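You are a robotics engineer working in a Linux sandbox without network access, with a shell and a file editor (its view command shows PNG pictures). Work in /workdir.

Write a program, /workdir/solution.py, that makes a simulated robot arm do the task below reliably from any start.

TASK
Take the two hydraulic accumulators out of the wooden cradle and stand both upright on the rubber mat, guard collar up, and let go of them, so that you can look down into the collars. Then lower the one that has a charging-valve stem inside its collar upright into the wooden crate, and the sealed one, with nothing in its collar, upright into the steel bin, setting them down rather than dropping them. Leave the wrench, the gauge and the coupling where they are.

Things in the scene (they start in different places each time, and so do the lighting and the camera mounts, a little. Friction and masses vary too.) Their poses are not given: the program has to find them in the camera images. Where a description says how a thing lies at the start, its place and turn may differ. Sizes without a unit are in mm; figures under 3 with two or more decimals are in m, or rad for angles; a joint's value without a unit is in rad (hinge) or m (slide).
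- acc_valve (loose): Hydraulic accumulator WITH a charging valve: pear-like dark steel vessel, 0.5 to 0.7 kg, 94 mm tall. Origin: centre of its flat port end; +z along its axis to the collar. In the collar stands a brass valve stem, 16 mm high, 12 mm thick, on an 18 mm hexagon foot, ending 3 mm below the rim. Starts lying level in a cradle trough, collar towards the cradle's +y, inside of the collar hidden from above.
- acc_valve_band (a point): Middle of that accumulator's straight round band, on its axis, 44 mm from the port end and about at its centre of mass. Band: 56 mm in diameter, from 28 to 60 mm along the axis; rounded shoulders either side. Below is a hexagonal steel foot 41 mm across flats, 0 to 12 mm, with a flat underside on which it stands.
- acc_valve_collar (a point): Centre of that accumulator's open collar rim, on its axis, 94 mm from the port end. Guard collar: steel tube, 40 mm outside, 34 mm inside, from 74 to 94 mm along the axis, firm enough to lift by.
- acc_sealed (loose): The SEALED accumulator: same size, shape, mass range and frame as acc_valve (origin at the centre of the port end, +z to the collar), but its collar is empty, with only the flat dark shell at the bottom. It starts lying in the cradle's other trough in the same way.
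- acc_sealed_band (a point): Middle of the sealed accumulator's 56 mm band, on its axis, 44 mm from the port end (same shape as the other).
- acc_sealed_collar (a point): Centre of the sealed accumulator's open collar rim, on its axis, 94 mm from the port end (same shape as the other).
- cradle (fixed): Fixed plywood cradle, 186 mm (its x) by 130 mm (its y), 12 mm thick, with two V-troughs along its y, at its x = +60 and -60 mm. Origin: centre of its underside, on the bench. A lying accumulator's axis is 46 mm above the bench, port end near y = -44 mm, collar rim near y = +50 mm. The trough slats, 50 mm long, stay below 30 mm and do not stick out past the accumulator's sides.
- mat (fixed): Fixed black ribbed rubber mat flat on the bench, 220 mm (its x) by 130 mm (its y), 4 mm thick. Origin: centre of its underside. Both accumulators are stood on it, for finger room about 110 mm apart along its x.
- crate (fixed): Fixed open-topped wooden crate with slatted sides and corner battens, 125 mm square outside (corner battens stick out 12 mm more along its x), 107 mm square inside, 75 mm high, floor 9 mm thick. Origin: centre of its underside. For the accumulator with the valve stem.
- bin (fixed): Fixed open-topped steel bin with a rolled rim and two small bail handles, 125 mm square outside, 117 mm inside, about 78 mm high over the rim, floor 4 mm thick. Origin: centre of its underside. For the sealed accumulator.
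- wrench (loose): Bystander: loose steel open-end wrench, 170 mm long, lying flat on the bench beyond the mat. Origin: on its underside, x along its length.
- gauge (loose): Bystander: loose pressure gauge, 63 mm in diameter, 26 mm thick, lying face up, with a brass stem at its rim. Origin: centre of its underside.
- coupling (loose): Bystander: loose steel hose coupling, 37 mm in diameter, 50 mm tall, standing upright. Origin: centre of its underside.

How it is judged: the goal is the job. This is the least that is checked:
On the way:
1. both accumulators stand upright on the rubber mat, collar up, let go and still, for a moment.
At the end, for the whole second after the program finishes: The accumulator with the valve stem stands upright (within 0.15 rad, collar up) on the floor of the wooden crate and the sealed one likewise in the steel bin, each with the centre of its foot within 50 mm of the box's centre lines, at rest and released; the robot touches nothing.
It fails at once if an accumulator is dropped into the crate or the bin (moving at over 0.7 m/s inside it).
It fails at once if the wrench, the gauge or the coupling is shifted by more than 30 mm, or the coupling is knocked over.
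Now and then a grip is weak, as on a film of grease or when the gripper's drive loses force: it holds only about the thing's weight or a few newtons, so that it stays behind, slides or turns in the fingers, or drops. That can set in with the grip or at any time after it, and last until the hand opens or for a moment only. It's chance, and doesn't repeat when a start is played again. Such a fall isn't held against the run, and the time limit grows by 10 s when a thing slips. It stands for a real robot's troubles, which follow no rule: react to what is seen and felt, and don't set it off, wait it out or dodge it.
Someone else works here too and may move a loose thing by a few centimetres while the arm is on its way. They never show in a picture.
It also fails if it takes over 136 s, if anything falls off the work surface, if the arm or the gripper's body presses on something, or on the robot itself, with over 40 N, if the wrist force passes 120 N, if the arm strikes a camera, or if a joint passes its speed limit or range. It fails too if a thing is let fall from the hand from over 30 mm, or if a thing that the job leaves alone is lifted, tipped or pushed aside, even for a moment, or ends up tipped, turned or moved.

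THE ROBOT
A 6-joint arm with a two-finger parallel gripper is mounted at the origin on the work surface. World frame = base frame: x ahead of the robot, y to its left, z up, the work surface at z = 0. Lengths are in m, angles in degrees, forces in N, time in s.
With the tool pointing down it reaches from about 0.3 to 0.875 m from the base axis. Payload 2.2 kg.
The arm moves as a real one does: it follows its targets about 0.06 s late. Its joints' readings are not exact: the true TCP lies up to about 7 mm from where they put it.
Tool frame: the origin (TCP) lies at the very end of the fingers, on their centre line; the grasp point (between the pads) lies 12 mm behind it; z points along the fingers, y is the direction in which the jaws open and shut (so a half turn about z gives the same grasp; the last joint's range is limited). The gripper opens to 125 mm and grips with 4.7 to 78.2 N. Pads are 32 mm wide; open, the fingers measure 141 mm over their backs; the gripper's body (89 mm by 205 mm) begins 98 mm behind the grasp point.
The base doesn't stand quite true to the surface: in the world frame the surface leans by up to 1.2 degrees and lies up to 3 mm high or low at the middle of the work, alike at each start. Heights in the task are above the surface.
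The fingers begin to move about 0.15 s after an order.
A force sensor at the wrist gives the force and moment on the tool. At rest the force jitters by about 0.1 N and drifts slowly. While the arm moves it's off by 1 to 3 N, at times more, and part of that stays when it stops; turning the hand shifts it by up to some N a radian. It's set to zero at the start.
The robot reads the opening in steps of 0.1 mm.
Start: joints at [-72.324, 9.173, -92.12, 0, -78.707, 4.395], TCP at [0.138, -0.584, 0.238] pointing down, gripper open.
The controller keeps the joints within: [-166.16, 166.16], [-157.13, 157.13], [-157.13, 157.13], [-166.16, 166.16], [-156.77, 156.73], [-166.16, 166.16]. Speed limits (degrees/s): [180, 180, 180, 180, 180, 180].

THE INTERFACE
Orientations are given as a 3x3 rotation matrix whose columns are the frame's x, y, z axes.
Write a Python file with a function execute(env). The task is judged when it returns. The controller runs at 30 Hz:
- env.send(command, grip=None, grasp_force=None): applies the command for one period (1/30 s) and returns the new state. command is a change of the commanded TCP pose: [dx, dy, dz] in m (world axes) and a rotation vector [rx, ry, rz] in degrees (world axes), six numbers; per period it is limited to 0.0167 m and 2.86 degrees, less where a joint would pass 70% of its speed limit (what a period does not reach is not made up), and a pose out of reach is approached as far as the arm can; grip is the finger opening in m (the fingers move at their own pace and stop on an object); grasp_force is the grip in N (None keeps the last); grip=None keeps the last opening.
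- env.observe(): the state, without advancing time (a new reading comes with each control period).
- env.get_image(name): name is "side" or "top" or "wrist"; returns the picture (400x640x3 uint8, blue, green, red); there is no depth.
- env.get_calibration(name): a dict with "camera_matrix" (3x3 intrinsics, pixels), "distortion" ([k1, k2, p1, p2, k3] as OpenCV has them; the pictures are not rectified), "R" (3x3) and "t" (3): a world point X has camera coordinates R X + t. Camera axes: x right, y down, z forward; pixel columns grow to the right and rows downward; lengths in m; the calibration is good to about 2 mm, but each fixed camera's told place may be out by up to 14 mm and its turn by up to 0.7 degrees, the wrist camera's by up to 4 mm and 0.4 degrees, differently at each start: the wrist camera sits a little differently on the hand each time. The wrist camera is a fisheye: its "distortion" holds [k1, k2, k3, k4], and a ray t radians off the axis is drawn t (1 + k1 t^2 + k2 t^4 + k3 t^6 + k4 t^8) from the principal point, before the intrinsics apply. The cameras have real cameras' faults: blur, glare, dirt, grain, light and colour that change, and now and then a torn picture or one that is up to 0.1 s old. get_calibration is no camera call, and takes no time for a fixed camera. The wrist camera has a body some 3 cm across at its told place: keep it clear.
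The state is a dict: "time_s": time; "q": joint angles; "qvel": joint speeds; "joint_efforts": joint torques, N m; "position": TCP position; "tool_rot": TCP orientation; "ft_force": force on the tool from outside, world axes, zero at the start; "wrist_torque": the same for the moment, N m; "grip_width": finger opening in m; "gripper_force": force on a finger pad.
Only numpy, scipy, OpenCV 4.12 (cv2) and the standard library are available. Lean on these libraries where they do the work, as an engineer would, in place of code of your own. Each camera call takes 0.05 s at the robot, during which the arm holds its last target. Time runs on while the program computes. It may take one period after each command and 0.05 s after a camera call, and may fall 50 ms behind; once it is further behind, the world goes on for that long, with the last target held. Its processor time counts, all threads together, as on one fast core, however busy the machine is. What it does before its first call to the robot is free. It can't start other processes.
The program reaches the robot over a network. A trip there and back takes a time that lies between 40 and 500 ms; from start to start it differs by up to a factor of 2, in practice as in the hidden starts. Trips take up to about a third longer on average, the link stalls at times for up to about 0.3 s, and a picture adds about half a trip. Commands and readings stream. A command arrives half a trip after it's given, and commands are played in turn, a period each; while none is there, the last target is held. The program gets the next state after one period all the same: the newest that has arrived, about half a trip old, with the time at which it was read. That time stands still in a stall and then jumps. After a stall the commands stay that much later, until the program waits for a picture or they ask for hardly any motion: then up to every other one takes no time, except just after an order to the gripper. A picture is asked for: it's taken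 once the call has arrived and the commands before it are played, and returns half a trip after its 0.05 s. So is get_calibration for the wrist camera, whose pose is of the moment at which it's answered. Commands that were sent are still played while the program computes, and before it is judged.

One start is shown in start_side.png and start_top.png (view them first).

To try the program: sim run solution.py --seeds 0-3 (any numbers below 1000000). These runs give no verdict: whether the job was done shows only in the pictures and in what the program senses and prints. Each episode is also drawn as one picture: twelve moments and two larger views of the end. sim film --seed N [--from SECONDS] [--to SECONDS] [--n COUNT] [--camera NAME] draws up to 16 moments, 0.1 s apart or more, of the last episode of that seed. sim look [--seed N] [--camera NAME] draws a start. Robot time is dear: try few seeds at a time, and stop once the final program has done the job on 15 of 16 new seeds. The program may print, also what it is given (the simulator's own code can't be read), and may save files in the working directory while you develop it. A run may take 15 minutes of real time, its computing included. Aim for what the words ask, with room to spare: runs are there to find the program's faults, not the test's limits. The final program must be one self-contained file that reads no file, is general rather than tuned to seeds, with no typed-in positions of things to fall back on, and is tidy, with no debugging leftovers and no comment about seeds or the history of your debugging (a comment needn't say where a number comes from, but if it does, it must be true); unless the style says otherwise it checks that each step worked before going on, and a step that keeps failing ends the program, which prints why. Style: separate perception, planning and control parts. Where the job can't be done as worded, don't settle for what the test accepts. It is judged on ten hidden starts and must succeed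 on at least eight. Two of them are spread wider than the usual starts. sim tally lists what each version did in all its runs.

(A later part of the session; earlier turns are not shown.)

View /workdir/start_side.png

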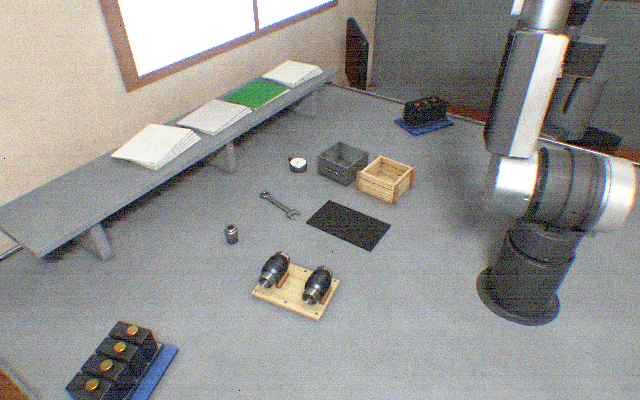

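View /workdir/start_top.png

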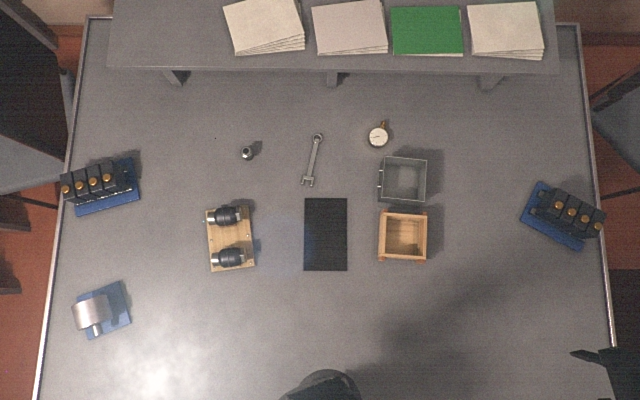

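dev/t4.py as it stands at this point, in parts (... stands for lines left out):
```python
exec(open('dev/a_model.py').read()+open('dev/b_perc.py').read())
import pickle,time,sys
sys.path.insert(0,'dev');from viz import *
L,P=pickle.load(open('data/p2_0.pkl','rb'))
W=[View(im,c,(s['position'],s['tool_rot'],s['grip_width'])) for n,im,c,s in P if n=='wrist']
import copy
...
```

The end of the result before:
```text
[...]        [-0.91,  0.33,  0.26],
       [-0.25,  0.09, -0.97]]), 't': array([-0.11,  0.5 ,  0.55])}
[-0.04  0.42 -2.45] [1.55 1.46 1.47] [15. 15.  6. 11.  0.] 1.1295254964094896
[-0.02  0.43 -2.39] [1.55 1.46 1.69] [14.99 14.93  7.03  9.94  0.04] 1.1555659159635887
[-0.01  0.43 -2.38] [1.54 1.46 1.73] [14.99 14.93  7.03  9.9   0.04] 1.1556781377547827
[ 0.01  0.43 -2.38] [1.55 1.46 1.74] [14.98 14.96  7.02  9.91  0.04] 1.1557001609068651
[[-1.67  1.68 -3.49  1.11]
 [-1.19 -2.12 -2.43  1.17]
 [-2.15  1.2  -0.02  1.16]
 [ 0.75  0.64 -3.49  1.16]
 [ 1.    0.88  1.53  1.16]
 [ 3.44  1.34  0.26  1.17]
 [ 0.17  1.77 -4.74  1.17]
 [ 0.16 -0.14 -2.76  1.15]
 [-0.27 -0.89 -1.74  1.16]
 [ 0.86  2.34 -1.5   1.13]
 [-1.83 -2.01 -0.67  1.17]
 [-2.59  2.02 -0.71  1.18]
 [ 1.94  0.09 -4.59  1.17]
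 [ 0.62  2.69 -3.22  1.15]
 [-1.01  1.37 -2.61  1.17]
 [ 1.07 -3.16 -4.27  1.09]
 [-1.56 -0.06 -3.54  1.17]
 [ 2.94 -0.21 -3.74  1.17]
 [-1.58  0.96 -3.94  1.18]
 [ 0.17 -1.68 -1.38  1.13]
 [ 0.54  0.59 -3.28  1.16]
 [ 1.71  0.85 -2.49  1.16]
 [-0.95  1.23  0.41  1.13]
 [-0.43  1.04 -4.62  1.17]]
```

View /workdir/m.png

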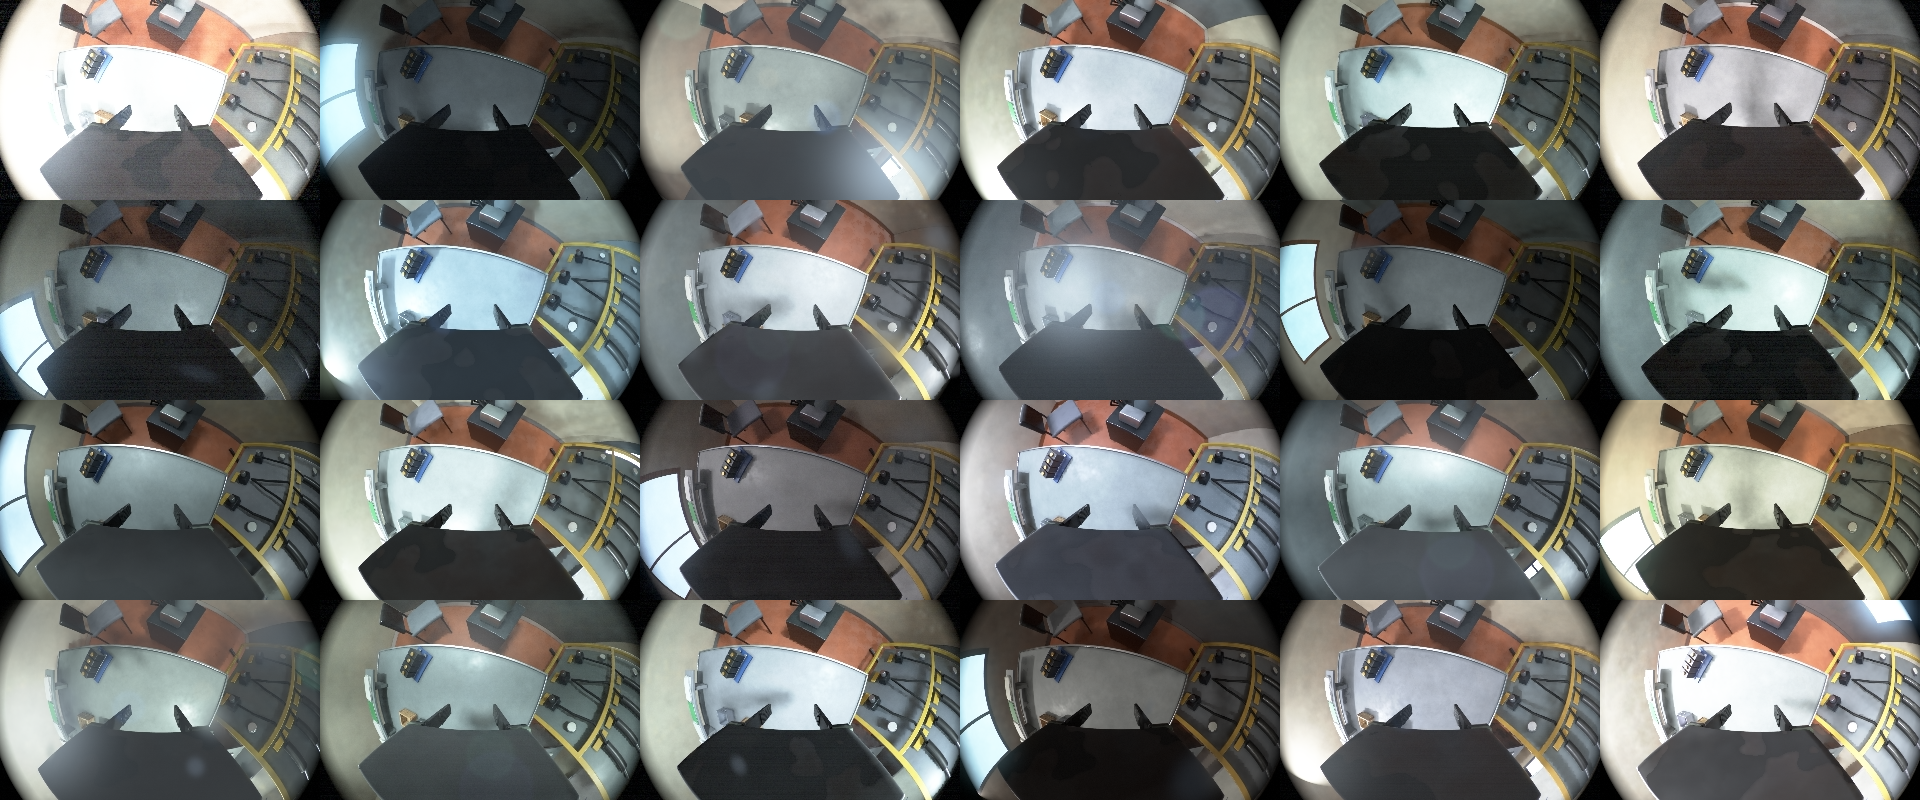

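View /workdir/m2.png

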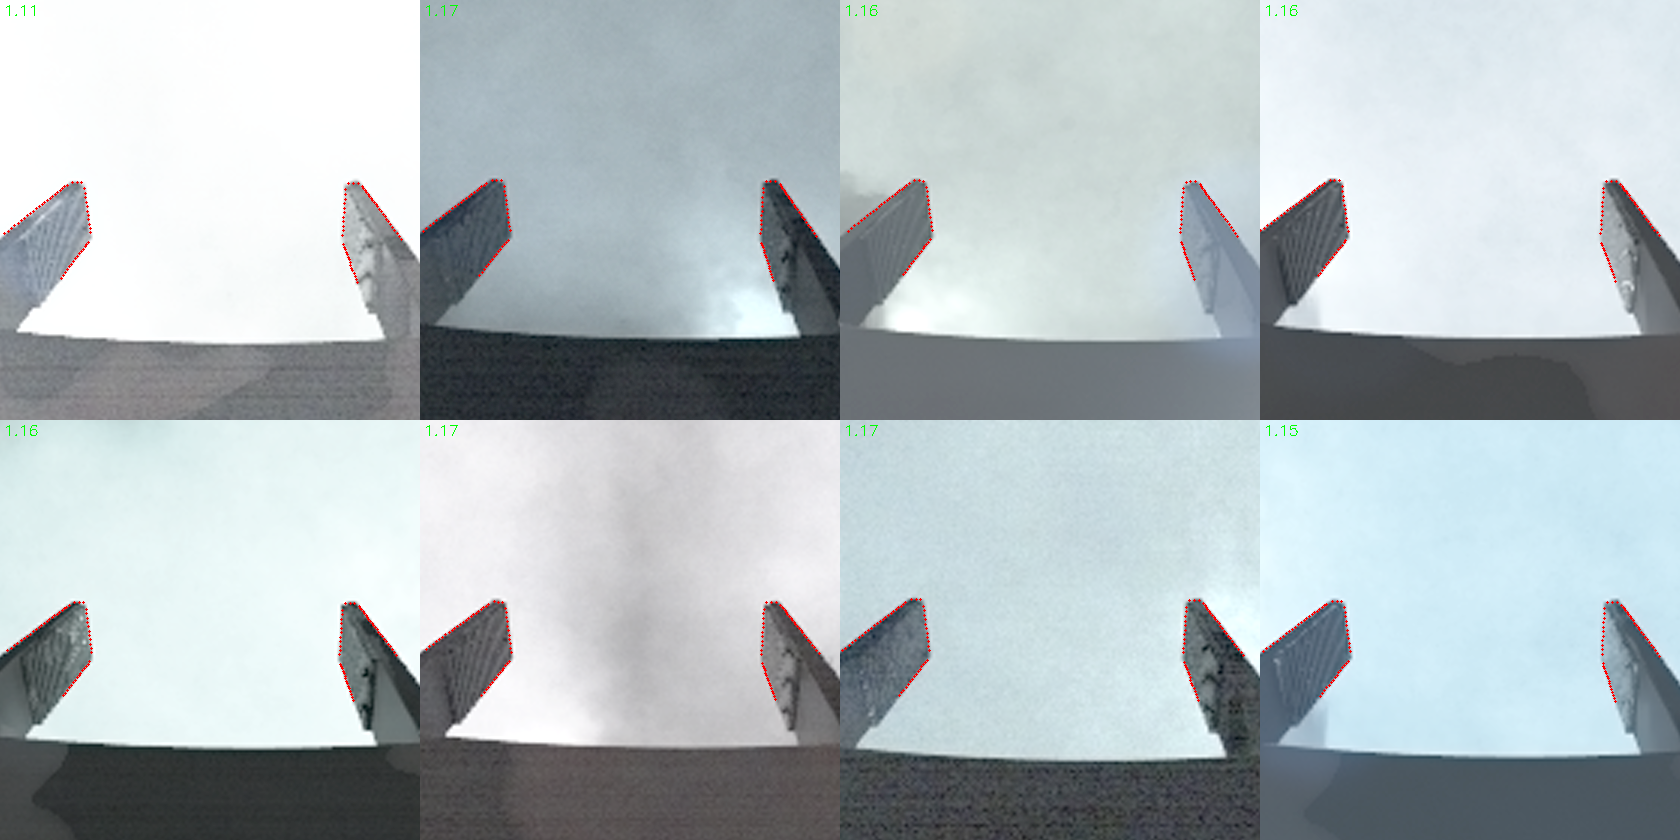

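```bash
cd /workdir; python3 - <<'E'
s=open('dev/a_model.py').read()
s=s.replace("FOOT, BODY_START, BODY_END, RIM = -0.044, -0.032, 0.030, 0.050","FOOT, BODY_START, BODY_END, RIM = -0.044, -0.033, 0.030, 0.050").replace("0.017, 0.022","0.017, 0.0215")
s=s[:s.index("# The hand, in the tool frame.")]
s+='''@dataclass(eq=False)
class Scene:
    """The fixed things. They also give the height of the bench, which leans a little."""
    mat: Fixture
    crate: Fixture
    cradle: Fixture
    bin: Fixture

    @property
    def fixtures(self):
        return [self.mat, self.crate, self.cradle, self.bin]

    def bench(self, points):
        centres = np.array([fixture.centre for fixture in self.fixtures])
        mean = centres.mean(0)
        offsets = centres - mean
        slope = np.linalg.solve(offsets[:, :2].T @ offsets[:, :2] + 0.02 * np.eye(2), offsets[:, :2].T @ offsets[:, 2])
        return mean[2] + (points[..., :2] - mean[:2]) @ slope

    def under(self, point):
        return next((fixture for fixture in self.fixtures if fixture.covers(point)), None)

    def in_trough(self, vessel):
        x, y, _ = self.cradle.local(vessel.centre)
        return (abs(abs(x) - TROUGH_X) < 0.014 and abs(y) < 0.04
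                and abs(vessel.axis @ level(self.cradle.yaw + np.pi / 2)) > 0.97)

    def rest_height(self, vessel):
        """Height of the band's middle when the accumulator stands, or lies level, at its place."""
        if self.in_trough(vessel):
            return self.cradle.centre[2] + TROUGH_HEIGHT
        fixture = self.under(vessel.centre)
        ground = fixture.centre[2] + fixture.shape.floor if fixture else self.bench(vessel.centre)
        return ground + (-FOOT if vessel.upright else BAND_RADIUS)


# The hand, in the tool frame.
FULL_OPENING, PAD_DEPTH, PAD_HALF_WIDTH, FINGER_LENGTH = 0.125, 0.012, 0.016, 0.110
TIP_THICKNESS, ROOT_THICKNESS = 0.008, 0.014
BODY_HALF = (0.0445, 0.1025)


def finger_blocks(opening, margin):
    half = np.array([PAD_HALF_WIDTH, TIP_THICKNESS / 2, FINGER_LENGTH / 2]) + margin
    return np.array([((0, side * (opening + TIP_THICKNESS) / 2, -FINGER_LENGTH / 2), half) for side in (-1, 1)])


@dataclass(eq=False)
class Fingertips:
    """The outline of the two fingertips as the wrist camera sees it."""
    centre: np.ndarray
    opening: float
    score: float = 0.0

    def outline(self, eye):
        x, y, z = 0.015, self.opening / 2, -0.0024
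        ends = np.array([((x - 0.002, y, z), (0.002 - x, y, z)), ((-x, y, z - 0.003), (-x, y, z - 0.04)),
                         ((x, y + 0.007, z - 0.003), (x, y + 0.010, z - 0.06)), ((x, y, z), (x, y + 0.007, z))])
        ends = np.vstack([ends, ends * (1, -1, 1)])
        counts = (np.linalg.norm(ends[:, 1] - ends[:, 0], axis=1) / 0.0025).astype(int) + 1
        points = np.vstack([np.linspace(a, b, count) for (a, b), count in zip(ends, counts)])
        return self.centre + points, np.repeat(unit(ends[:, 1] - ends[:, 0]), counts, axis=0)

    def moved(self, shift, spin):
        return replace(self, centre=self.centre + shift)

'''
s=s.replace("from dataclasses import dataclass, field, replace","from dataclasses import dataclass, replace")
open('dev/a_model.py','w').write(s)

s=open('dev/b_perc.py').read()
s=s.replace('''        hidden = self.behind_hand(points)
''','''        hidden = np.zeros(len(points), bool) if isinstance(thing, Fingertips) else self.behind_hand(points)
''')
s=s.replace('''def freedoms(x=0.0, y=0.0, z=0.0, roll=0.0, pitch=0.0, yaw=0.0):
    """Directions in which a fit may change a pose, each scaled by its uncertainty."""
    spread = np.array([x, y, z, roll, pitch, yaw])
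    return np.diag(spread)[spread > 0]
''','''def freedoms(shifts=(), spins=()):
    """The shifts and spins by which a fit may change a pose, each as long as it is uncertain."""
    return np.array([(*shift, 0, 0, 0) for shift in shifts] + [(0, 0, 0, *spin) for spin in spins])


def level_shifts(size):
    return [(size, 0, 0), (0, size, 0)]
''')
a=s.index("def fit_fixture");b=s.index("def find_fixtures")
s=s[:a]+'''def fit_fixture(fixture, view, reach, others=()):
    """Fit a fixture that is known to within `reach` to one view."""
    fits = []
    for depth in (-0.012, 0.0, 0.012):
        ray = unit(fixture.centre - view.eye)
        start = slide_onto_edges(fixture.moved(depth * ray, (0, 0, 0)), view, reach, others)
        free = freedoms(level_shifts(0.002) + [0.005 * ray], [0.035 * UP])
        fits.append(refine(start, [view], free, others))
    best = max(fits, key=lambda fit: fit.score)
    return refine(best, [view], 0.4 * free, others, (FINE,))


'''+s[b:]
a=s.index("def find_fixtures")
s=s[:a]+'''def find_scene(views):
    """The fixed things, each where all the views agree best, and placed by the last view."""
    found = []
    for shape in (MAT, CRATE, CRADLE, BIN):
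        materials = [material_map(view, shape, view.project(BENCH_GRID + shape.top * UP)) for view in views]
        guesses = []
        for guess in [guess for view in views for guess in fixture_candidates(view, shape, found)]:
            if all(np.linalg.norm(guess.centre - other.centre) > 0.02 for other in guesses):
                guesses.append(guess)
        ranked = []
        for guess in guesses:
            cell = tuple(np.round((guess.centre - BENCH_GRID[0, 0])[:2] / CELL).astype(int))
            load = cradle_load(guess) if shape is CRADLE else ()
            fits = [refine(slide_onto_edges(guess, view, 0.024, load), [view],
                           freedoms(level_shifts(0.002) + [0.006 * unit(guess.centre - view.eye)], [0.04 * UP]), load)
                    for view in views]
            merit = np.mean([fit.score * (0.3 + 0.7 * material[cell]) for fit, material in zip(fits, materials)])
            ranked.append((merit, fits[-1], load))
        merit, best, load = max(ranked, key=lambda entry: entry[0], default=(0, None, ()))
        if merit < 0.25:
            raise Setback(f"the {shape.name} is not to be seen")
        found.append(fit_fixture(best, views[-1], 0.006, load))
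    return Scene(*found)


def mount_error(image, calibration, opening):
    """How far off the fingertips appear to a wrist camera whose calibration is in the tool frame."""
    view = View(image, calibration, (np.zeros(3), np.eye(3), opening))
    tips = refine(Fingertips(np.zeros(3), opening), [view], freedoms(0.002 * np.eye(3)), blurs=(MEDIUM, FINE, FINE))
    return tips.centre if tips.score > 0.7 and np.linalg.norm(tips.centre) < 0.008 else np.zeros(3)


SEEN = 0.33     # least outline score at which an accumulator counts as seen


def seated(vessel, view, scene):
    """The accumulator moved along its line of sight until it rests on what is under it."""
    ray = vessel.centre - view.eye
    return replace(vessel, centre=vessel.centre + ray * (scene.rest_height(vessel) - vessel.centre[2]) / ray[2])


def walls(scene, vessel):
    return [box for box in (scene.crate, scene.bin) if box.covers(vessel.centre, 0.12)]


def fit_resting(vessel, view, scene, others):
    """Fit an accumulator that stands, or lies level, near the given pose."""
    others = [*others, *walls(scene, vessel)]
    free = freedoms(level_shifts(0.002), [] if vessel.upright else [0.07 * UP])
    fit = refine(seated(vessel, view, scene), [view], free, others, (MEDIUM,), 40)
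    return refine(seated(fit, view, scene), [view], 0.5 * free, others, (FINE,), 40)


def fit_leaning(vessel, view, scene, others):
    """The resting pose, or a leaning one if that explains the picture clearly better."""
    if vessel.upright:
        return vessel
    others = [*others, *walls(scene, vessel)]
    side = unit(np.cross(vessel.axis, UP))
    free = freedoms(0.003 * np.eye(3), [0.08 * side, 0.05 * UP])
    leaning = max((refine(vessel.moved(np.zeros(3), pitch * side), [view], free, others) for pitch in (-0.25, 0.25)),
                  key=lambda fit: fit.score)
    return leaning if leaning.score > vessel.score + 0.1 else vessel


def best_places(vessel, view, shifts, others, count):
    """The accumulator at the few of the shifts where its outline matches best."""
    scores = view.match_shifts(view.outline(vessel), vessel.centre, shifts, MEDIUM)
    for other in others:
        scores[other.distance(vessel.centre + shifts) < 0.02] = -1
    places = []
    for _ in range(count):
        best = scores.argmax()
        places.append(replace(vessel, centre=vessel.centre + shifts[best], score=float(scores[best])))
        scores[np.linalg.norm(shifts - shifts[best], axis=1) < 0.012] = -1
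    return places


def track(vessel, view, scene, others, reach=0.06):
    """Find an accumulator again that may have been shifted by up to `reach`. None if it is not there."""
    if vessel.upright:
        attitudes = [UP]
    else:
        heading = np.arctan2(vessel.axis[1], vessel.axis[0])
        attitudes = [level(heading + change) for change in (0, -0.3, 0.3, -0.6, 0.6)]
    starts = []
    for axis in attitudes:
        start = Vessel(vessel.centre.copy(), axis)
        start.centre[2] = scene.rest_height(start)
        starts += best_places(start, view, square_grid(reach, 0.004), others, 3)
    starts = sorted(starts, key=lambda start: -start.score)[:5] + [Vessel(vessel.centre, attitudes[0])]
    fits = [fit_resting(start, view, scene, others) for start in starts]
    best = max(fits, key=lambda fit: fit.score - np.linalg.norm(fit.centre - vessel.centre))
    best = fit_leaning(best, view, scene, others)
    return best if best.score > SEEN else None


def search(view, scene, around, radius, others, background):
    """Look for an accumulator in any resting pose. What `background` shows as well is something else."""
    attitudes = [UP] + [level(heading) for heading in np.arange(16) * np.pi / 8]
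    tile, starts = 0.08, []
    for offset in square_grid(radius, tile):
        if np.linalg.norm(offset) > radius + tile / 2 or not in_reach(around + offset):
            continue
        for axis in attitudes:
            start = Vessel(around + offset, axis)
            start.centre[2] = scene.rest_height(start)
            starts += best_places(start, view, square_grid(tile / 2, 0.005), others, 1)

    def merit(fit):
        if scene.cradle.covers(fit.centre):
            return fit.score
        before = slide_onto_edges(fit, background, 0.006, walls(scene, fit), FINE).score
        return fit.score - max(before - 0.15, 0)

    starts = sorted(starts, key=lambda start: -start.score)[:60]
    starts = sorted(starts, key=lambda start: -merit(start))[:12]
    starts += [replace(start, axis=-start.axis) for start in starts[:4] if not start.upright]
    best = max((fit_resting(start, view, scene, others) for start in starts), key=merit, default=None)
    best = best and fit_leaning(best, view, scene, others)
    return best if best and merit(best) > SEEN else None


def fit_held(vessel, view):
    """The held accumulator, which can only have slid or turned in the plane between the pads."""
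    x, y, z = view.hand[1].T
    free = freedoms([0.003 * x, 0.0007 * y, 0.002 * z], [0.05 * y])
    as_gripped = refine(vessel, [view], freedoms([0.002 * x, 0.0007 * y, 0.0005 * z]))
    starts = [vessel.moved(-drop * UP, pitch * y) for drop in (0, 0.012) for pitch in (0, -0.25, 0.25, -0.6, 0.6, -1.1, 1.1)]
    slipped = max((refine(start, [view], free, tries=40) for start in starts), key=lambda fit: fit.score)
    return slipped if slipped.score > max(as_gripped.score + 0.1, SEEN) else as_gripped


def brass_in_collar(vessel, view):
    """How much yellower than the steel around it the middle of the collar is."""
    disc = square_grid(0.008, 0.001)
    disc = disc[np.linalg.norm(disc, axis=1) <= 0.008]
    middle = view.project(vessel.at(RIM - 0.006) + disc)
    ring = np.array([level(angle) for angle in np.arange(32) * np.pi / 16])
    around = view.project(vessel.at(RIM) + np.vstack([0.0185 * ring, 0.022 * ring]))
    return float(np.percentile(sample(view.warmth, middle), 70) - np.median(sample(view.warmth, around)))

'''
s=s.replace('COARSE, MEDIUM, FINE = 3.0, 1.5, 0.6 ','MEDIUM, FINE = 1.5, 0.6 ')
open('dev/b_perc.py','w').write(s)
E
cat > dev/c_plan.py <<'E'

# ====================================================================== planning
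# A tool pose is (x, y, z, yaw, tilt). The jaws' direction is always level. At tilt 0 the
# fingers point down; a positive tilt leans the hand towards the heading `yaw`, camera below.

JOINT_AXES, JOINT_SIGNS = (2, 1, 1, 2, 1, 2), (1, 1, -1, 1, -1, 1)
SHOULDER_HEIGHT, UPPER_ARM, FOREARM, TOOL_LENGTH = 0.3396, 0.4041, 0.5444, 0.3934
LINKS = np.array([(0, 0.0159, SHOULDER_HEIGHT), (0, 0, UPPER_ARM), (0, 0, FOREARM),
                  (0, -0.0618, 0), (0, 0, TOOL_LENGTH), (0, 0, 0)])
JOINT_RANGE = np.radians([(-150, -60, -150, -120, -135, -160), (150, 100, -20, 120, -18, 160)])
PERIOD = 1 / 30


def tool_rot(poses):
    return turn(2, poses[..., 3]) @ turn(1, poses[..., 4]) * (1, -1, -1)


def raised(pose, height):
    return pose + (0, 0, height, 0, 0)


def forward_kinematics(joints):
    """TCP positions, tool rotations and Jacobians for an array of joint vectors."""
    rot, point = np.eye(3), np.zeros((len(joints), 3))
    axes, origins = [], []
    for angle, axis, sign, link in zip(joints.T, JOINT_AXES, JOINT_SIGNS, LINKS):
        rot = rot @ turn(axis, sign * angle)
        axes.append(sign * rot[:, :, axis])
        origins.append(point)
        point = point + rot @ link
    axes, origins = np.stack(axes, 1), np.stack(origins, 1)
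    jacobian = np.concatenate([np.cross(axes, point[:, None] - origins), axes], -1).transpose(0, 2, 1)
    return point, rot * (-1, -1, 1), jacobian


def inverse_kinematics(poses):
    """Elbow-up joint vectors for an array of poses, and which of them are well within range."""
    wanted = tool_rot(poses)
    wrist = poses[:, :3] - TOOL_LENGTH * wanted[:, :, 2]
    out, up = np.hypot(wrist[:, 0], wrist[:, 1]), wrist[:, 2] - SHOULDER_HEIGHT
    bend = np.arccos(np.clip((out ** 2 + up ** 2 - UPPER_ARM ** 2 - FOREARM ** 2) / (2 * UPPER_ARM * FOREARM), -0.97, 0.97))
    swing = np.arctan2(wrist[:, 1], wrist[:, 0]) + 0.046 / np.maximum(out, 0.1)
    lean = np.arctan2(out, up) - np.arctan2(FOREARM * np.sin(bend), UPPER_ARM + FOREARM * np.cos(bend))
    pointing = np.einsum("nji,nj->ni", turn(2, swing) @ turn(1, lean + bend), wanted[:, :, 2])
    twist = np.arctan2(pointing[:, 1], pointing[:, 0])
    nod = np.arccos(np.clip(pointing[:, 2], -1, 1))
    joints = np.stack([swing, lean, -bend, twist, -nod, swing - poses[:, 3] - twist * np.cos(nod)], 1)
    for _ in range(7):
        point, rot, jacobian = forward_kinematics(joints)
        error = np.hstack([poses[:, :3] - point, 0.5 * np.cross(rot, wanted, axis=1).sum(2)])
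        damped = jacobian @ jacobian.transpose(0, 2, 1) + 1e-5 * np.eye(6)
        step = (jacobian.transpose(0, 2, 1) @ np.linalg.solve(damped, error[..., None]))[..., 0]
        joints += np.clip(step, -0.4, 0.4)
    within = ((joints > JOINT_RANGE[0]) & (joints < JOINT_RANGE[1])).all(1)
    return joints, within & (np.abs(error).max(1) < 1e-3)


def between(start, end):
    """Poses along the straight line from start to end, close enough together to be checked."""
    count = max(np.linalg.norm((end - start)[:3]) / 0.015, np.abs(end - start)[3:].max() / 0.08)
    return np.linspace(start, end, int(count) + 2)


def trajectory(waypoints, speed):
    """One pose per period through the waypoints, with rounded corners and gentle starts and stops."""
    path = np.vstack([waypoints[0]] + [between(a, b)[1:] for a, b in itertools.pairwise(waypoints)])
    steps, joint_steps = np.diff(path, axis=0), np.diff(inverse_kinematics(path)[0], axis=0)
    durations = np.max([np.linalg.norm(steps[:, :3], axis=1) / speed, np.linalg.norm(steps[:, 3:], axis=1) / 1.1,
                        np.abs(joint_steps).max(1) / 1.5], axis=0) + 1e-6
    times = np.r_[0, np.cumsum(durations)]
    window = np.hanning(14)[1:-1]
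    ticks = np.arange(2 - len(window), times[-1] / PERIOD + len(window)) * PERIOD
    return np.stack([np.convolve(np.interp(ticks, times, column), window / window.sum(), "valid") for column in path.T], 1)


def in_world(held, pose):
    rot = tool_rot(pose)
    return Vessel(pose[:3] + rot @ held.centre, rot @ held.axis)


def in_tool(vessel, position, rot):
    return Vessel((vessel.centre - position) @ rot, unit(vessel.axis @ rot * (1, 0, 1)))


def upright_tilt(held):
    """The tool's tilt at which the held accumulator is upright."""
    return np.arctan2(-held.axis[0], -held.axis[2])


def windings(yaw):
    return [(yaw + np.pi) % (2 * np.pi) - np.pi + whole for whole in (0, -2 * np.pi, 2 * np.pi)]


@dataclass
class Grasp:
    pose: np.ndarray
    hover: np.ndarray       # from where the last stretch starts
    opening: float
    width: float            # of the accumulator between the pads


class Planner:
    """Chooses grasps, places and routes that the arm can reach, clear of the scene and of `others`."""

    BYSTANDER_HEIGHT = 0.05
    COLLAR_GRIP = 0.033     # station of the fingertips in a grip on the collar

    def __init__(self, scene, others, camera):
        self.scene, self.others, self.camera = scene, list(others), camera

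    def clearance(self, poses, opening, held=None):
        """For each pose, the least gap between the hand, with what it holds, and anything else."""
        fingers = [(x, side * (opening / 2 + y), -z, 0.0)
                   for x in (-PAD_HALF_WIDTH, 0, PAD_HALF_WIDTH) for side in (-1, 1)
                   for y, z in ((0, 0), (TIP_THICKNESS, 0), (0.009, 0.02), (0.010, 0.04), (0.011, 0.06), (ROOT_THICKNESS, 0.085))]
        load = [(*held.at(station), radius) for station, radius in
                ((FOOT + 0.018, 0.027), (0, BAND_RADIUS), (RIM - 0.018, 0.026))] if held else []
        body = [(x, y, -z, 0.005) for x in (-BODY_HALF[0], BODY_HALF[0]) for z in (FINGER_LENGTH, 0.15)
                for y in np.linspace(-BODY_HALF[1], BODY_HALF[1], 7)]
        body += [(*self.camera, 0.03), (0, 0, -TOOL_LENGTH, 0.11)]
        balls = np.array(fingers + load + body)
        points = poses[:, None, :3] + balls[:, :3] @ tool_rot(poses).transpose(0, 2, 1)
        gaps = points[..., 2] - self.scene.bench(points)
        gaps[:, -len(body):] -= self.BYSTANDER_HEIGHT
        for thing in self.scene.fixtures + self.others:
            near = (np.linalg.norm(points - thing.centre, axis=-1) < 0.16 + balls[:, 3])
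            gaps[near] = np.minimum(gaps[near], thing.distance(points[near]))
        return (gaps - balls[:, 3]).min(1)

    def route(self, start, goal, opening, held=None):
        """Waypoints that go up, across as low as is safe, and down; None if there is no such way."""
        for height in np.arange(max(start[2], goal[2]), 0.32, 0.015):
            ends = raised(start, height - start[2]), raised(goal, height - goal[2])
            across = between(*ends)
            if self.clearance(across, opening, held).min() > 0.016 and inverse_kinematics(across)[1].all():
                return [start, *ends, goal]
        return None

    def viewpoint(self, point, start, height=0.135):
        """A pose, fingers down, that has the camera above the point and is quick to reach."""
        yaws = np.arctan2(point[1], point[0]) + np.radians(np.arange(-90, 91, 15))
        poses = np.zeros((len(yaws), 5))
        poses[:, 3] = yaws
        poses[:, :3] = point - tool_rot(poses) @ self.camera
        poses[:, 2] = self.scene.bench(point) + height
        cost = np.abs(yaws - start[3]) + np.abs(yaws - yaws.mean()) * 1.05 + 100 * ~inverse_kinematics(poses)[1]
        return poses[cost.argmin()]

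    def collar_grasps(self, vessel, start):
        tip = vessel.at(self.COLLAR_GRIP)
        for yaw in np.arctan2(tip[1], tip[0]) + np.radians(np.arange(-90, 91, 15)):
            pose = np.r_[tip, yaw, 0]
            yield 0.1 * abs(yaw - start[3]), pose, raised(pose, 0.045)

    def band_grasps(self, vessel, tilts):
        heading, pitch = np.arctan2(vessel.axis[1], vessel.axis[0]), np.arcsin(vessel.axis[2])
        lift = max(0.0, self.scene.bench(vessel.centre) + 0.034 - vessel.centre[2])
        for rank, tilt in enumerate(np.radians(tilts)):
            for side in (1, -1):
                for yaw in windings(heading if side > 0 else heading + np.pi):
                    pose = np.r_[vessel.centre + lift * UP, yaw, side * (tilt - pitch / 2)]
                    pose[:3] += (PAD_DEPTH - 0.004) * tool_rot(pose)[:, 2]
                    hover = raised(pose, 0.075)
                    if side < 0:    # the camera is on top, and must see past the gripper's body
                        hover[:3] += 0.075 * np.tan(tilt) * level(heading)
                    yield 0.1 * rank + 0.25 * (side < 0), pose, hover

    def usable_grasps(self, options, width):
        """The options (cost, pose, hover) that can be reached, best first, each as open as is safe."""
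        costs, poses, hovers = map(np.array, zip(*options))
        reached = inverse_kinematics(poses)[1] & inverse_kinematics(hovers)[1]
        usable = []
        for cost, pose, hover in zip(costs[reached], poses[reached], hovers[reached]):
            way = np.linspace(hover, pose, 4)
            for rank, (opening, gap) in enumerate([(FULL_OPENING, 0.008), (0.105, 0.006), (width + 0.03, 0.004),
                                                   (width + 0.018, 0.002), (width + 0.01, 0.0)]):
                if self.clearance(way, opening).min() > gap:
                    usable.append((cost + 0.08 * rank, Grasp(pose, hover, opening, width)))
                    break
        return [grasp for _, grasp in sorted(usable, key=lambda entry: entry[0])]

    def grasp(self, vessel, target, start):
        """A grasp from which the accumulator can be put on `target`, or else back into the cradle."""
        if vessel.upright:
            plans = [(target, self.collar_grasps(vessel, start), 2 * COLLAR_RADIUS)]
        else:
            plans = [(target, self.band_grasps(vessel, (45, 52, 38, 58, 32)), 2 * BAND_RADIUS),
                     (self.scene.cradle, self.band_grasps(vessel, (0, 15, -15, 30, -30)), 2 * BAND_RADIUS)]
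        for destination, options, width in plans:
            for grasp in self.usable_grasps(options, width):
                held = in_tool(vessel, grasp.pose[:3], tool_rot(grasp.pose))
                if self.place(held, destination, grasp.pose, width) is not None:
                    return grasp, destination
        raise Setback("there is no safe grasp on the accumulator")

    def place_options(self, held, target, start):
        """(cost, centre of the band, yaw, tilt) for the ways to put the held accumulator on a fixture."""
        tilt = upright_tilt(held)
        if target.shape is CRADLE:
            tilt -= np.copysign(np.pi / 2, tilt)
            yaws = windings(target.yaw + np.pi / 2) + windings(target.yaw - np.pi / 2)
            for x, yaw in itertools.product((-TROUGH_X, TROUGH_X), yaws):
                centre = target.world([x, 0, TROUGH_HEIGHT])
                collar = tool_rot(np.r_[centre, yaw, tilt]) @ held.axis
                yield 0.1 * abs(yaw - start[3]) - collar @ level(target.yaw + np.pi / 2), centre, yaw, tilt
            return
        spots = [(0, 0, 0)]
        if target.shape is MAT:
            spots = [(side * x, y, 8 * np.hypot(x - 0.055, y)) for side in (-1, 1)
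                     for x in (0.055, 0.075, 0.02) for y in (0, -0.025, 0.025)]
        for x, y, cost in spots:
            centre = target.world([x, y, target.shape.floor - FOOT])
            crowding = sum(30 * max(0, 0.1 - np.linalg.norm((other.centre - centre)[:2])) for other in self.others)
            for change in np.radians(np.arange(-240, 241, 15)):
                travel = np.linalg.norm(centre - start[:3])
                yield cost + crowding + travel + 0.3 * abs(change), centre, start[3] + change, tilt

    def place(self, held, target, start, width):
        """The tool pose in which the held accumulator rests on `target`; None if there is none."""
        options = sorted(self.place_options(held, target, start), key=lambda option: option[0])
        for batch in range(0, len(options), 40):
            poses = np.array([(*centre, yaw, tilt) for _, centre, yaw, tilt in options[batch:batch + 40]])
            centres = poses[:, :3].copy()
            poses[:, :3] -= tool_rot(poses) @ held.centre
            good = inverse_kinematics(poses)[1] & (self.clearance(poses, width + RELEASE_GAP) > 0.007)
            for other in self.others:
                good &= other.distance(centres) > 0.045
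            for pose in poses[good][:3]:
                if self.route(raised(start, 0.03), raised(pose, 0.03), width, held):
                    return pose
        return None


RELEASE_GAP = 0.03

E
cat > dev/d_ctrl.py <<'E'

# ======================================================================= control

class Slip(Setback):
    """The accumulator has left the hand."""


class Robot:
    """Motions, grips and pictures. `pose` is the tool pose last commanded."""

    GRIP_FORCE = 65.0
    BUMP_FORCE = 25.0
    TOUCH_FORCE = 4.0

    def __init__(self, env):
        self.env = env
        self.state = env.observe()
        self.opening = FULL_OPENING
        self.holding = False
        self.trips = []

        image = self._picture("wrist")
        told = env.get_calibration("wrist")
        self.state = env.observe()
        position, rot = self.state["position"], np.asarray(self.state["tool_rot"])
        self.lens = dict(told, R=told["R"] @ rot, t=told["t"] + told["R"] @ position)
        self.lens["t"] = self.lens["t"] + self.lens["R"] @ mount_error(image, self.lens, self.width)
        self.camera = -self.lens["R"].T @ self.lens["t"]
        self.pose = np.r_[position, np.arctan2(rot[1, 0], rot[0, 0]), 0.0]
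        self._target = position, rot

    @property
    def width(self):
        return self.state["grip_width"]

    @property
    def force(self):
        return np.asarray(self.state["ft_force"])

    @property
    def delay(self):
        """Time from giving a command until its effect is read."""
        return np.median(self.trips) + 0.1

    def _picture(self, name):
        before = self.env.observe()["time_s"]
        image = self.env.get_image(name)
        self.state = self.env.observe()
        self.trips.append(max(self.state["time_s"] - before - 0.05, 0) / 1.5)
        return image

    def _step(self, pose):
        position, rot = self._target
        shift, spin = pose[:3] - position, Rotation.from_matrix(tool_rot(pose) @ rot.T).as_rotvec()
        share = 1 / max(1, np.linalg.norm(shift) / 0.015, np.linalg.norm(spin) / 0.045)
        self._target = position + share * shift, Rotation.from_rotvec(share * spin).as_matrix() @ rot
        self.pose = pose
        self.state = self.env.send(share * np.r_[shift, np.degrees(spin)], self.opening, self.GRIP_FORCE)
        if self.holding and self.width < 0.02:
            self.holding = False
            raise Slip("the accumulator slipped out of the fingers")

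    def pause(self, seconds):
        for _ in range(round(seconds / PERIOD)):
            self._step(self.pose)

    def _wait_for(self, condition, timeout):
        for _ in range(round(timeout / PERIOD)):
            if condition():
                return True
            self._step(self.pose)
        return condition()

    def _is_still(self):
        return np.abs(self.state["qvel"]).max() < 1.0

    def _has_arrived(self):
        return self._is_still() and np.linalg.norm(self.state["position"] - self.pose[:3]) < 0.002

    def settle(self):
        """Wait until the arm rests at the commanded pose, making up for any motion that got lost."""
        for _ in range(2):
            if self._wait_for(self._has_arrived, self.delay + 0.8):
                return
            if self._is_still():
                self.take_bearings()

    def take_bearings(self):
        self._target = np.array(self.state["position"]), np.array(self.state["tool_rot"])

    def move(self, waypoints, speed):
        """Follow the waypoints from the present pose. Backs off if the hand bumps into something."""
        poses = trajectory([self.pose, *waypoints], speed)
        calm = self.force
        for index, pose in enumerate(poses):
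            self._step(pose)
            if np.linalg.norm(self.force - calm) > max(self.BUMP_FORCE, np.linalg.norm(calm) + 10):
                steps_back = round((self.delay + 0.3) / PERIOD)
                for earlier in poses[max(index - steps_back, 0):index][::-1]:
                    self._step(earlier)
                raise Setback("the hand bumped into something")

    def lower_until_touch(self, depth):
        """Creep down by at most `depth`, and stay where the held thing is borne. False if it never is."""
        step = np.clip(0.004 / self.delay, 0.006, 0.016) * PERIOD
        lowest = self.pose[2] - depth
        readings, idle = [], 0
        while idle * PERIOD < self.delay:
            idle += self.pose[2] <= lowest
            self._step(raised(self.pose, 0 if idle else -step))
            readings.append(self.force[2])
            if len(readings) > 6 and min(readings[-2:]) > np.median(readings[:5]) + self.TOUCH_FORCE:
                touched = raised(self.pose, self.state["position"][2] - self.pose[2])
                for pose in np.linspace(self.pose, touched, 4)[1:]:
                    self._step(pose)
                return True
        return False

    def grip(self, width):
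        """Close on something of the given width."""
        before = self.width
        self.opening = 0.0
        self._wait_for(lambda: self.width < before - 0.002, self.delay + 1.0)
        widths = []

        def closed():
            widths.append((self.state["time_s"], self.width))
            earlier = [value for time, value in widths if time < widths[-1][0] - 0.15]
            return bool(earlier) and abs(earlier[-1] - self.width) < 0.0004

        self._wait_for(closed, 2.0)
        if not width - 0.004 < self.width < width + 0.005:
            raise Setback(f"the fingers closed to {1000 * self.width:.0f} mm instead of {1000 * width:.0f} mm")
        self.holding = True

    def open(self, opening):
        self.holding = False
        self.opening = min(opening, FULL_OPENING)
        if not self._wait_for(lambda: self.width > self.opening - 0.012, self.delay + 2.5):
            raise Failure("the fingers do not open")

    def fixed_view(self, name):
        return View(self._picture(name), self.env.get_calibration(name))

    def wrist_view(self):
        self.pause(0.2)
        image = self._picture("wrist")
        if not self._has_arrived():
            self.settle()
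            image = self._picture("wrist")
        position, rot = np.array(self.state["position"]), np.array(self.state["tool_rot"])
        to_camera = self.lens["R"] @ rot.T
        calibration = dict(self.lens, R=to_camera, t=self.lens["t"] - to_camera @ position)
        return View(image, calibration, (position, rot, self.width))

E
cat > dev/e_job.py <<'E'

# ======================================================================= the job

@dataclass(eq=False)
class Item:
    """What is known of one accumulator."""
    vessel: Vessel
    lost: bool = False          # its pose is only where it was last known to be
    has_valve: bool = None


class Job:
    FREE_SPEED, CARRY_SPEED, NEAR_SPEED = 0.35, 0.25, 0.09
    SURVEY = np.array([0.42, 0.0, 0.2, 0.0, 0.0])   # tool pose that overlooks the space in front of the arm
    MAX_SETBACKS = 8

    def __init__(self, env):
        self.robot = Robot(env)
        self.scene = self.background = None
        self.items = []
        self.setbacks = 0

    def say(self, text):
        print(f"{self.robot.state['time_s']:6.1f} s  {text}")

    def run(self):
        self.robot.move([self.SURVEY], self.FREE_SPEED)
        self.robot.settle()
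        self.robot.take_bearings()
        for stage in (self.survey, self.find_accumulators, self.stand_both, self.sort_both):
            while True:
                try:
                    stage()
                    break
                except Setback as setback:
                    self.say(f"setback: {setback}")
                    self.setbacks += 1
                    if self.setbacks > self.MAX_SETBACKS:
                        raise Failure(f"too many setbacks, the last being that {setback}") from None
        self.say("done: both accumulators stand in their boxes")

    # ---- stages

    def survey(self):
        top = self.robot.fixed_view("top") if self.setbacks else self.top
        self.background = self.robot.wrist_view()
        self.scene = find_scene([top, self.background])

    def find_accumulators(self):
        """Look down on the cradle, and tell from the accumulators which way round it is."""
        cradle = self.scene.cradle
        self.items = [Item(vessel) for vessel in cradle_load(cradle)]
        self.travel(self.planner().viewpoint(cradle.centre, self.robot.pose))
        view = self.look(cradle.centre)
        loads = [[track(vessel, view, self.scene, [], 0.04) for vessel in cradle_load(cradle, side)] for side in (1, -1)]
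        merits = [sum(vessel.score for vessel in load if vessel) for load in loads]
        if merits[1] > merits[0]:
            cradle.yaw += np.pi
        self.items = [Item(seen or nominal, lost=seen is None)
                      for seen, nominal in zip(loads[int(np.argmax(merits))][::1 if merits[0] >= merits[1] else -1], cradle_load(cradle))]

    def stand_both(self):
        """Stand both on the mat, and look into their collars."""
        mat = self.scene.mat
        for _ in range(4):
            for item in self.items:
                while item.lost or not self.stands_on(item, mat):
                    self.transfer(item, mat)
            self.travel(self.planner().viewpoint(mat.centre, self.robot.pose, 0.125))
            view = self.look(mat.centre)
            for item in self.items:
                self.update(item, view)
            if all(not item.lost and self.stands_on(item, mat) for item in self.items):
                return self.inspect_collars(view)
        raise Failure("the accumulators do not stay standing on the mat")

    def inspect_collars(self, view):
        brass = np.array([brass_in_collar(item.vessel, view) for item in self.items])
        for looks in range(1, 4):
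            if abs(brass[0] - brass[1]) > 0.08 * np.sqrt(looks):
                for item, amount in zip(self.items, brass):
                    item.has_valve = amount == brass.max()
                return self.say(f"both stand on the mat; brass in the collars: {np.round(brass / looks, 2)}")
            for index, item in enumerate(self.items):
                view = self.look_down_on(item)
                brass[index] += brass_in_collar(item.vessel, view)
        raise Setback("the two collars look alike")

    def sort_both(self):
        """Put each into its box, and see that both stand there."""
        boxes = {item: self.scene.crate if item.has_valve else self.scene.bin for item in self.items}
        for _ in range(4):
            for item, box in boxes.items():
                while item.lost or not self.stands_on(item, box):
                    self.transfer(item, box)
            for item in reversed(self.items):
                self.look_down_on(item)
            if all(self.stands_on(item, box) for item, box in boxes.items()):
                return
        raise Failure("the accumulators do not stay standing in the boxes")

    # ---- looking

    def stands_on(self, item, fixture):
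        return item.vessel.upright and fixture.covers(item.vessel.centre, -0.02)

    def others(self, item=None):
        return [other.vessel for other in self.items if other is not item and not other.lost]

    def planner(self, item=None):
        """A planner to which every accumulator but `item` is an obstacle."""
        return Planner(self.scene, self.others(item), self.robot.camera)

    def look(self, point):
        """Take a wrist picture, and with it place the fixture under the point anew."""
        view = self.robot.wrist_view()
        fixture = self.scene.under(point)
        if fixture:
            fit = fit_fixture(fixture, view, 0.009, self.others())
            if fit.score > 0.4 and np.linalg.norm(fit.centre - fixture.centre) < 0.025:
                fixture.centre, fixture.yaw = fit.centre, fit.yaw
        return view

    def update(self, item, view):
        seen = track(item.vessel, view, self.scene, self.others(item))
        item.vessel, item.lost = seen or item.vessel, seen is None

    def look_down_on(self, item):
        self.travel(self.planner().viewpoint(item.vessel.centre, self.robot.pose))
        view = self.look(item.vessel.centre)
        self.update(item, view)
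        if item.lost:
            raise Setback("an accumulator is not where it was")
        return view

    def find_again(self, item):
        """Search around where the accumulator was last known to be, then farther out."""
        last = item.vessel.centre
        for point, height, radius in ((last, 0.16, 0.16), (last, 0.24, 0.4), (self.scene.mat.centre, 0.24, 0.5)):
            self.travel(self.planner().viewpoint(point, self.robot.pose, height))
            self.robot.opening = FULL_OPENING
            seen = search(self.look(point), self.scene, point, radius, self.others(item), self.background)
            if seen:
                item.vessel, item.lost = seen, False
                self.say(f"found it {'standing' if seen.upright else 'lying'} at {np.round(seen.centre, 3)}")
                return
        raise Setback("an accumulator is nowhere to be seen")

    # ---- handling

    def travel(self, goal, item=None, held=None, speed=None):
        robot = self.robot
        way = self.planner(item).route(robot.pose, goal, robot.width if held else max(robot.opening, robot.width), held)
        if way is None:
            raise Setback("there is no safe way for the arm")
        robot.move(way[1:], self.CARRY_SPEED if held else self.FREE_SPEED)

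    def transfer(self, item, target):
        """Move an accumulator a step nearer to standing on `target`."""
        if item.lost:
            self.find_again(item)
            if self.stands_on(item, target):
                return
        robot = self.robot
        try:
            held, destination = self.pick_up(item, target if item.vessel.upright else self.scene.mat)
            self.set_down(item, held, destination)
        except Setback:
            item.lost = True
            self.withdraw(item)
            raise

    def withdraw(self, item):
        """After a setback, put down what is still held and get the hand clear."""
        robot = self.robot
        try:
            if robot.holding and not robot.lower_until_touch(robot.pose[2]):
                raise Failure("the accumulator in the hand cannot be put down")
        except Slip:
            pass
        robot.open(max(robot.opening, 2 * BAND_RADIUS + 0.02))
        robot.move([raised(robot.pose, max(0.14 - robot.pose[2], 0.01))], 0.15)

    def pick_up(self, item, target):
        robot = self.robot
        for _ in range(4):
            planned_for = item.vessel
            grasp, destination = self.planner(item).grasp(item.vessel, target, robot.pose)
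            robot.opening = grasp.opening
            self.travel(grasp.hover)
            self.update(item, self.look(item.vessel.centre))
            if item.lost:
                raise Setback("the accumulator is not where it was")
            if np.linalg.norm(item.vessel.centre - planned_for.centre) > 0.015 or item.vessel.axis @ planned_for.axis < 0.98:
                self.say("the accumulator has moved")
                continue
            grasp, destination = self.planner(item).grasp(item.vessel, target, robot.pose)
            if np.abs(grasp.pose - robot.pose)[3:].max() > 0.25:
                continue
            robot.opening = grasp.opening
            robot.move([grasp.hover, grasp.pose], self.NEAR_SPEED)
            planned_for = item.vessel
            self.update(item, robot.wrist_view())
            if not item.lost and np.linalg.norm(item.vessel.centre - planned_for.centre) > 0.009:
                self.say("the accumulator has moved")
                robot.move([grasp.hover], self.NEAR_SPEED)
                continue
            item.vessel, item.lost = planned_for, False
            robot.grip(grasp.width)
            held = in_tool(item.vessel, grasp.pose[:3], tool_rot(grasp.pose))
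            held.centre[1] = 0
            return held, destination
        raise Setback("the accumulator keeps moving")

    def set_down(self, item, held, target):
        robot = self.robot
        height = 0.025 + (target.shape.top - target.shape.floor)
        robot.move([raised(robot.pose, 0.02)], self.NEAR_SPEED) if False else None
        hover = None
        for _ in range(3):
            pose = self.planner(item).place(held, target, robot.pose, robot.width)
            if pose is None:
                raise Setback(f"there is no safe way to put it on the {target.shape.name}")
            if hover is not None and np.abs(raised(pose, height) - hover).max() < 0.012:
                break
            hover = raised(pose, height)
            try:
                self.travel(hover, item, held)
                item.vessel = in_world(held, robot.pose)
                view = self.look(target.centre)
            except Slip:
                item.vessel = in_world(held, np.r_[robot.state["position"], robot.pose[3:]])
                raise
            seen = fit_held(item.vessel, view)
            held = in_tool(seen, *view.hand[:2])
            for other in self.items:
                if other is not item and target.covers(other.vessel.centre):
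                    other.vessel = track(other.vessel, view, self.scene, [seen]) or other.vessel
        item.vessel = in_world(held, pose)
        robot.move([raised(pose, height), raised(pose, 0.008)], self.NEAR_SPEED)
        robot.settle()
        if not robot.lower_until_touch(0.022):
            raise Setback(f"the {target.shape.name} was not felt under the accumulator")
        robot.open(robot.width + RELEASE_GAP)
        back = robot.pose.copy()
        back[:3] -= 0.05 * tool_rot(back)[:, 2]
        robot.move([back], 0.15)
        self.say(f"put an accumulator on the {target.shape.name}")


def execute(env):
    job = Job(env)
    job.top = job.robot.fixed_view("top")
    try:
        job.run()
    except Failure as failure:
        job.say(f"giving up: {failure}")
E
cat > dev/build.sh <<'E'
cd /workdir; cat dev/a_model.py dev/b_perc.py dev/c_plan.py dev/d_ctrl.py dev/e_job.py > solution.py
E
sh dev/build.sh
cat > dev/t6.py <<'E'
exec(open('solution.py').read())
import pickle,time,sys
sys.path.insert(0,'dev');from viz import *
np.set_printoptions(precision=4,suppress=True,linewidth=160)
L,P=pickle.load(open('data/p2_0.pkl','rb'))
Q=np.radians([l[0]['q'] for l in L]);X=np.array([l[0]['position'] for l in L]);R=np.array([l[0]['tool_rot'] for l in L])
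p,r,_=forward_kinematics(Q);print(abs(p-X).max(),abs(r-R).max())
j,ok=inverse_kinematics(np.array([[.48,.33,.12,-np.pi/2,-np.pi/4],[.48,.33,.12,np.pi/2,np.pi/4],[.45,0,.12,0,0],[.138,-.584,.238,-1.34,0]]));print(np.degrees(j),ok)
V=[View(im,c,(s['position'],s['tool_rot'],s['grip_width']) if n=='wrist' else None) for n,im,c,s in P]
W=[v for v in V if v.hand]
t=time.time();S=find_scene([V[0],W[2]]);print(time.time()-t)
for f in S.fixtures:print(f.shape.name,f.centre,f.yaw,f.score)
g=fit_fixture(S.cradle,W[3],.009,cradle_load(S.cradle));S.cradle=g;print(g.centre,g.score)
for i in (3,7,8):
  for sd in(1,-1):
    for a in cradle_load(g,sd):
        t=time.time();b=track(a,W[i],S,[],.04);print(i,sd,b and (g.local(b.centre),b.axis,b.score),time.time()-t)
A=cradle_load(g);cam=np.array([.085,.026,-.204])
pl=Planner(S,[A[1]],cam);t=time.time();G,d=pl.grasp(A[0],S.mat,np.array([.4,.3,.13,.6,0]));print(G,time.time()-t)
h=in_tool(A[0],G.pose[:3],tool_rot(G.pose));t=time.time();p=pl.place(h,S.mat,G.pose,.056);print(p,pl.route(G.pose,raised(p,.025),.056,h),time.time()-t)
for hd in np.arange(8)*np.pi/4:
  for c in([.45,.15,.026],[.65,.15,.026]):
    t=time.time()
    try:G,d=pl.grasp(Vessel(np.array(c),level(hd)),S.mat,np.array([.4,.3,.13,.6,0]));print(round(hd,2),c,G.pose,G.opening,d.shape.name,time.time()-t)
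    except Setback as e:print(hd,c,e,time.time()-t)
t=time.time();print(search(W[3],S,S.cradle.centre,.16,[],W[2]),time.time()-t)
t=time.time();print(search(W[5],S,S.mat.centre,.4,A,W[2]),time.time()-t)
E
python3 dev/t6.py
```

```text
6.403489790447747e-05 6.800116025829084e-16
[[  54.7008   43.9874  -73.9257  -24.5383 -100.3082  148.7351]
 [  54.7008   43.9874  -73.9257  -24.5383 -100.3082  -31.2649]
 [   5.8544   -6.6649 -121.3745    0.      -65.2905    5.8544]
 [ -72.318     9.194   -92.1528   -0.      -78.6533    4.4583]] [ True  True  True  True]
1.7716028690338135
mat [ 0.5204  0.034  -0.0059] 3.071210617530198 1.1946364811488561
crate [ 0.6596 -0.2199 -0.0025] 0.07376325821332526 0.7795371298464189
cradle [ 0.494   0.3604 -0.0109] 0.2959730556036569 0.6648634451406973
bin [ 0.4352 -0.2443 -0.0057] 0.11958023930402142 0.6785710494710792
[ 0.4935  0.3521 -0.0118] 0.8148300647735596
3 1 (array([-0.0601, -0.0042,  0.046 ]), array([-0.3606,  0.9327,  0.    ]), 0.5289718952584774) 0.05666851997375488
3 1 (array([ 0.0607, -0.0003,  0.046 ]), array([-0.3591,  0.9333,  0.    ]), 0.5856339501552894) 0.05916762351989746
3 -1 (array([-0.0522, -0.0256,  0.046 ]), array([ 0.1161, -0.9932,  0.    ]), 0.4076148723733836) 0.06257486343383789
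3 -1 (array([ 0.0593, -0.0198,  0.0501]), array([ 0.3438, -0.9306, -0.1258]), 0.570004191619671) 0.06510138511657715
7 1 (array([-0.0646, -0.0049,  0.046 ]), array([-0.3621,  0.9321,  0.    ]), 0.5164936005123077) 0.06219005584716797
7 1 (array([ 0.0566, -0.0016,  0.046 ]), array([-0.3608,  0.9326,  0.    ]), 0.5652296973056481) 0.05945777893066406
7 -1 (array([-0.048 , -0.0275,  0.04  ]), array([ 0.0911, -0.9958,  0.    ]), 0.3870351930327763) 0.06617975234985352
7 -1 (array([ 0.0585, -0.0221,  0.0508]), array([ 0.3337, -0.9311, -0.1475]), 0.5561562847617446) 0.06488704681396484
8 1 (array([-0.0661, -0.0116,  0.046 ]), array([-0.3533,  0.9355,  0.    ]), 0.6439242132778825) 0.06654095649719238
8 1 (array([ 0.0567, -0.0079,  0.046 ]), array([-0.3436,  0.9391,  0.    ]), 0.7548481826241135) 0.06303858757019043
8 -1 (array([-0.0753, -0.011 ,  0.04  ]), array([ 0.2552, -0.9669,  0.    ]), 0.40593695851553857) 0.058828115463256836
8 -1 (array([ 0.0569, -0.0081,  0.046 ]), array([ 0.3451, -0.9386,  0.    ]), 0.5252212096597547) 0.0622711181640625
Grasp(pose=array([0.4395, 0.3253, 0.0286, 1.9379, 0.7854]), hover=array([0.4395, 0.3253, 0.1036, 1.9379, 0.7854]), opening=0.125, width=0.056) 0.016391754150390625
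[ 0.4635  0.0431  0.0364  1.9379 -0.7854] [array([0.4395, 0.3253, 0.0286, 1.9379, 0.7854]), array([0.4395, 0.3253, 0.0614, 1.9379, 0.7854]), array([ 0.4635,  0.0431,  0.0614,  1.9379, -0.7854]), array([ 0.4635,  0.0431,  0.0614,  1.9379, -0.7854])] 0.009553670883178711
0.0 [0.45, 0.15, 0.026] [0.4443 0.15   0.0203 0.     0.7854] 0.125 mat 0.0165865421295166
0.0 [0.65, 0.15, 0.026] [0.6451 0.15   0.0205 0.     0.6632] 0.125 mat 0.023342132568359375
0.79 [0.45, 0.15, 0.026] [0.446  0.146  0.0203 0.7854 0.7854] 0.125 mat 0.013939380645751953
0.79 [0.65, 0.15, 0.026] [0.646  0.146  0.0211 0.7854 0.7854] 0.125 mat 0.012146711349487305
1.57 [0.45, 0.15, 0.026] [0.45   0.1443 0.0203 1.5708 0.7854] 0.125 mat 0.016953229904174805
1.57 [0.65, 0.15, 0.026] [0.65   0.1443 0.0211 1.5708 0.7854] 0.125 mat 0.016920804977416992
2.36 [0.45, 0.15, 0.026] [0.454  0.146  0.0203 2.3562 0.7854] 0.125 mat 0.016758203506469727
2.36 [0.65, 0.15, 0.026] [0.654  0.146  0.0211 2.3562 0.7854] 0.125 mat 0.01651906967163086
3.14 [0.45, 0.15, 0.026] [0.45   0.15   0.018  3.1416 0.    ] 0.125 cradle 0.014101982116699219
3.14 [0.65, 0.15, 0.026] [0.6521 0.15   0.019  3.1416 0.2618] 0.125 cradle 0.014421224594116211
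3.93 [0.45, 0.15, 0.026] [ 0.454   0.154   0.0203 -2.3562  0.7854] 0.125 mat 0.012871980667114258
3.93 [0.65, 0.15, 0.026] [ 0.654   0.154   0.0211 -2.3562  0.7854] 0.125 mat 0.017049074172973633
4.71 [0.45, 0.15, 0.026] [ 0.45    0.1557  0.0203 -1.5708  0.7854] 0.125 mat 0.018672466278076172
4.71 [0.65, 0.15, 0.026] [ 0.65    0.1557  0.0211 -1.5708  0.7854] 0.125 mat 0.01655411720275879
5.5 [0.45, 0.15, 0.026] [ 0.446   0.154   0.0203 -0.7854  0.7854] 0.125 mat 0.016727685928344727
5.5 [0.65, 0.15, 0.026] [ 0.646   0.154   0.0211 -0.7854  0.7854] 0.125 mat 0.014703750610351562
Vessel(centre=array([0.5502, 0.3736, 0.0342]), axis=array([-0.3609,  0.9326,  0.    ]), score=0.5855761668721183) 0.633535623550415
None 2.2403523921966553
```

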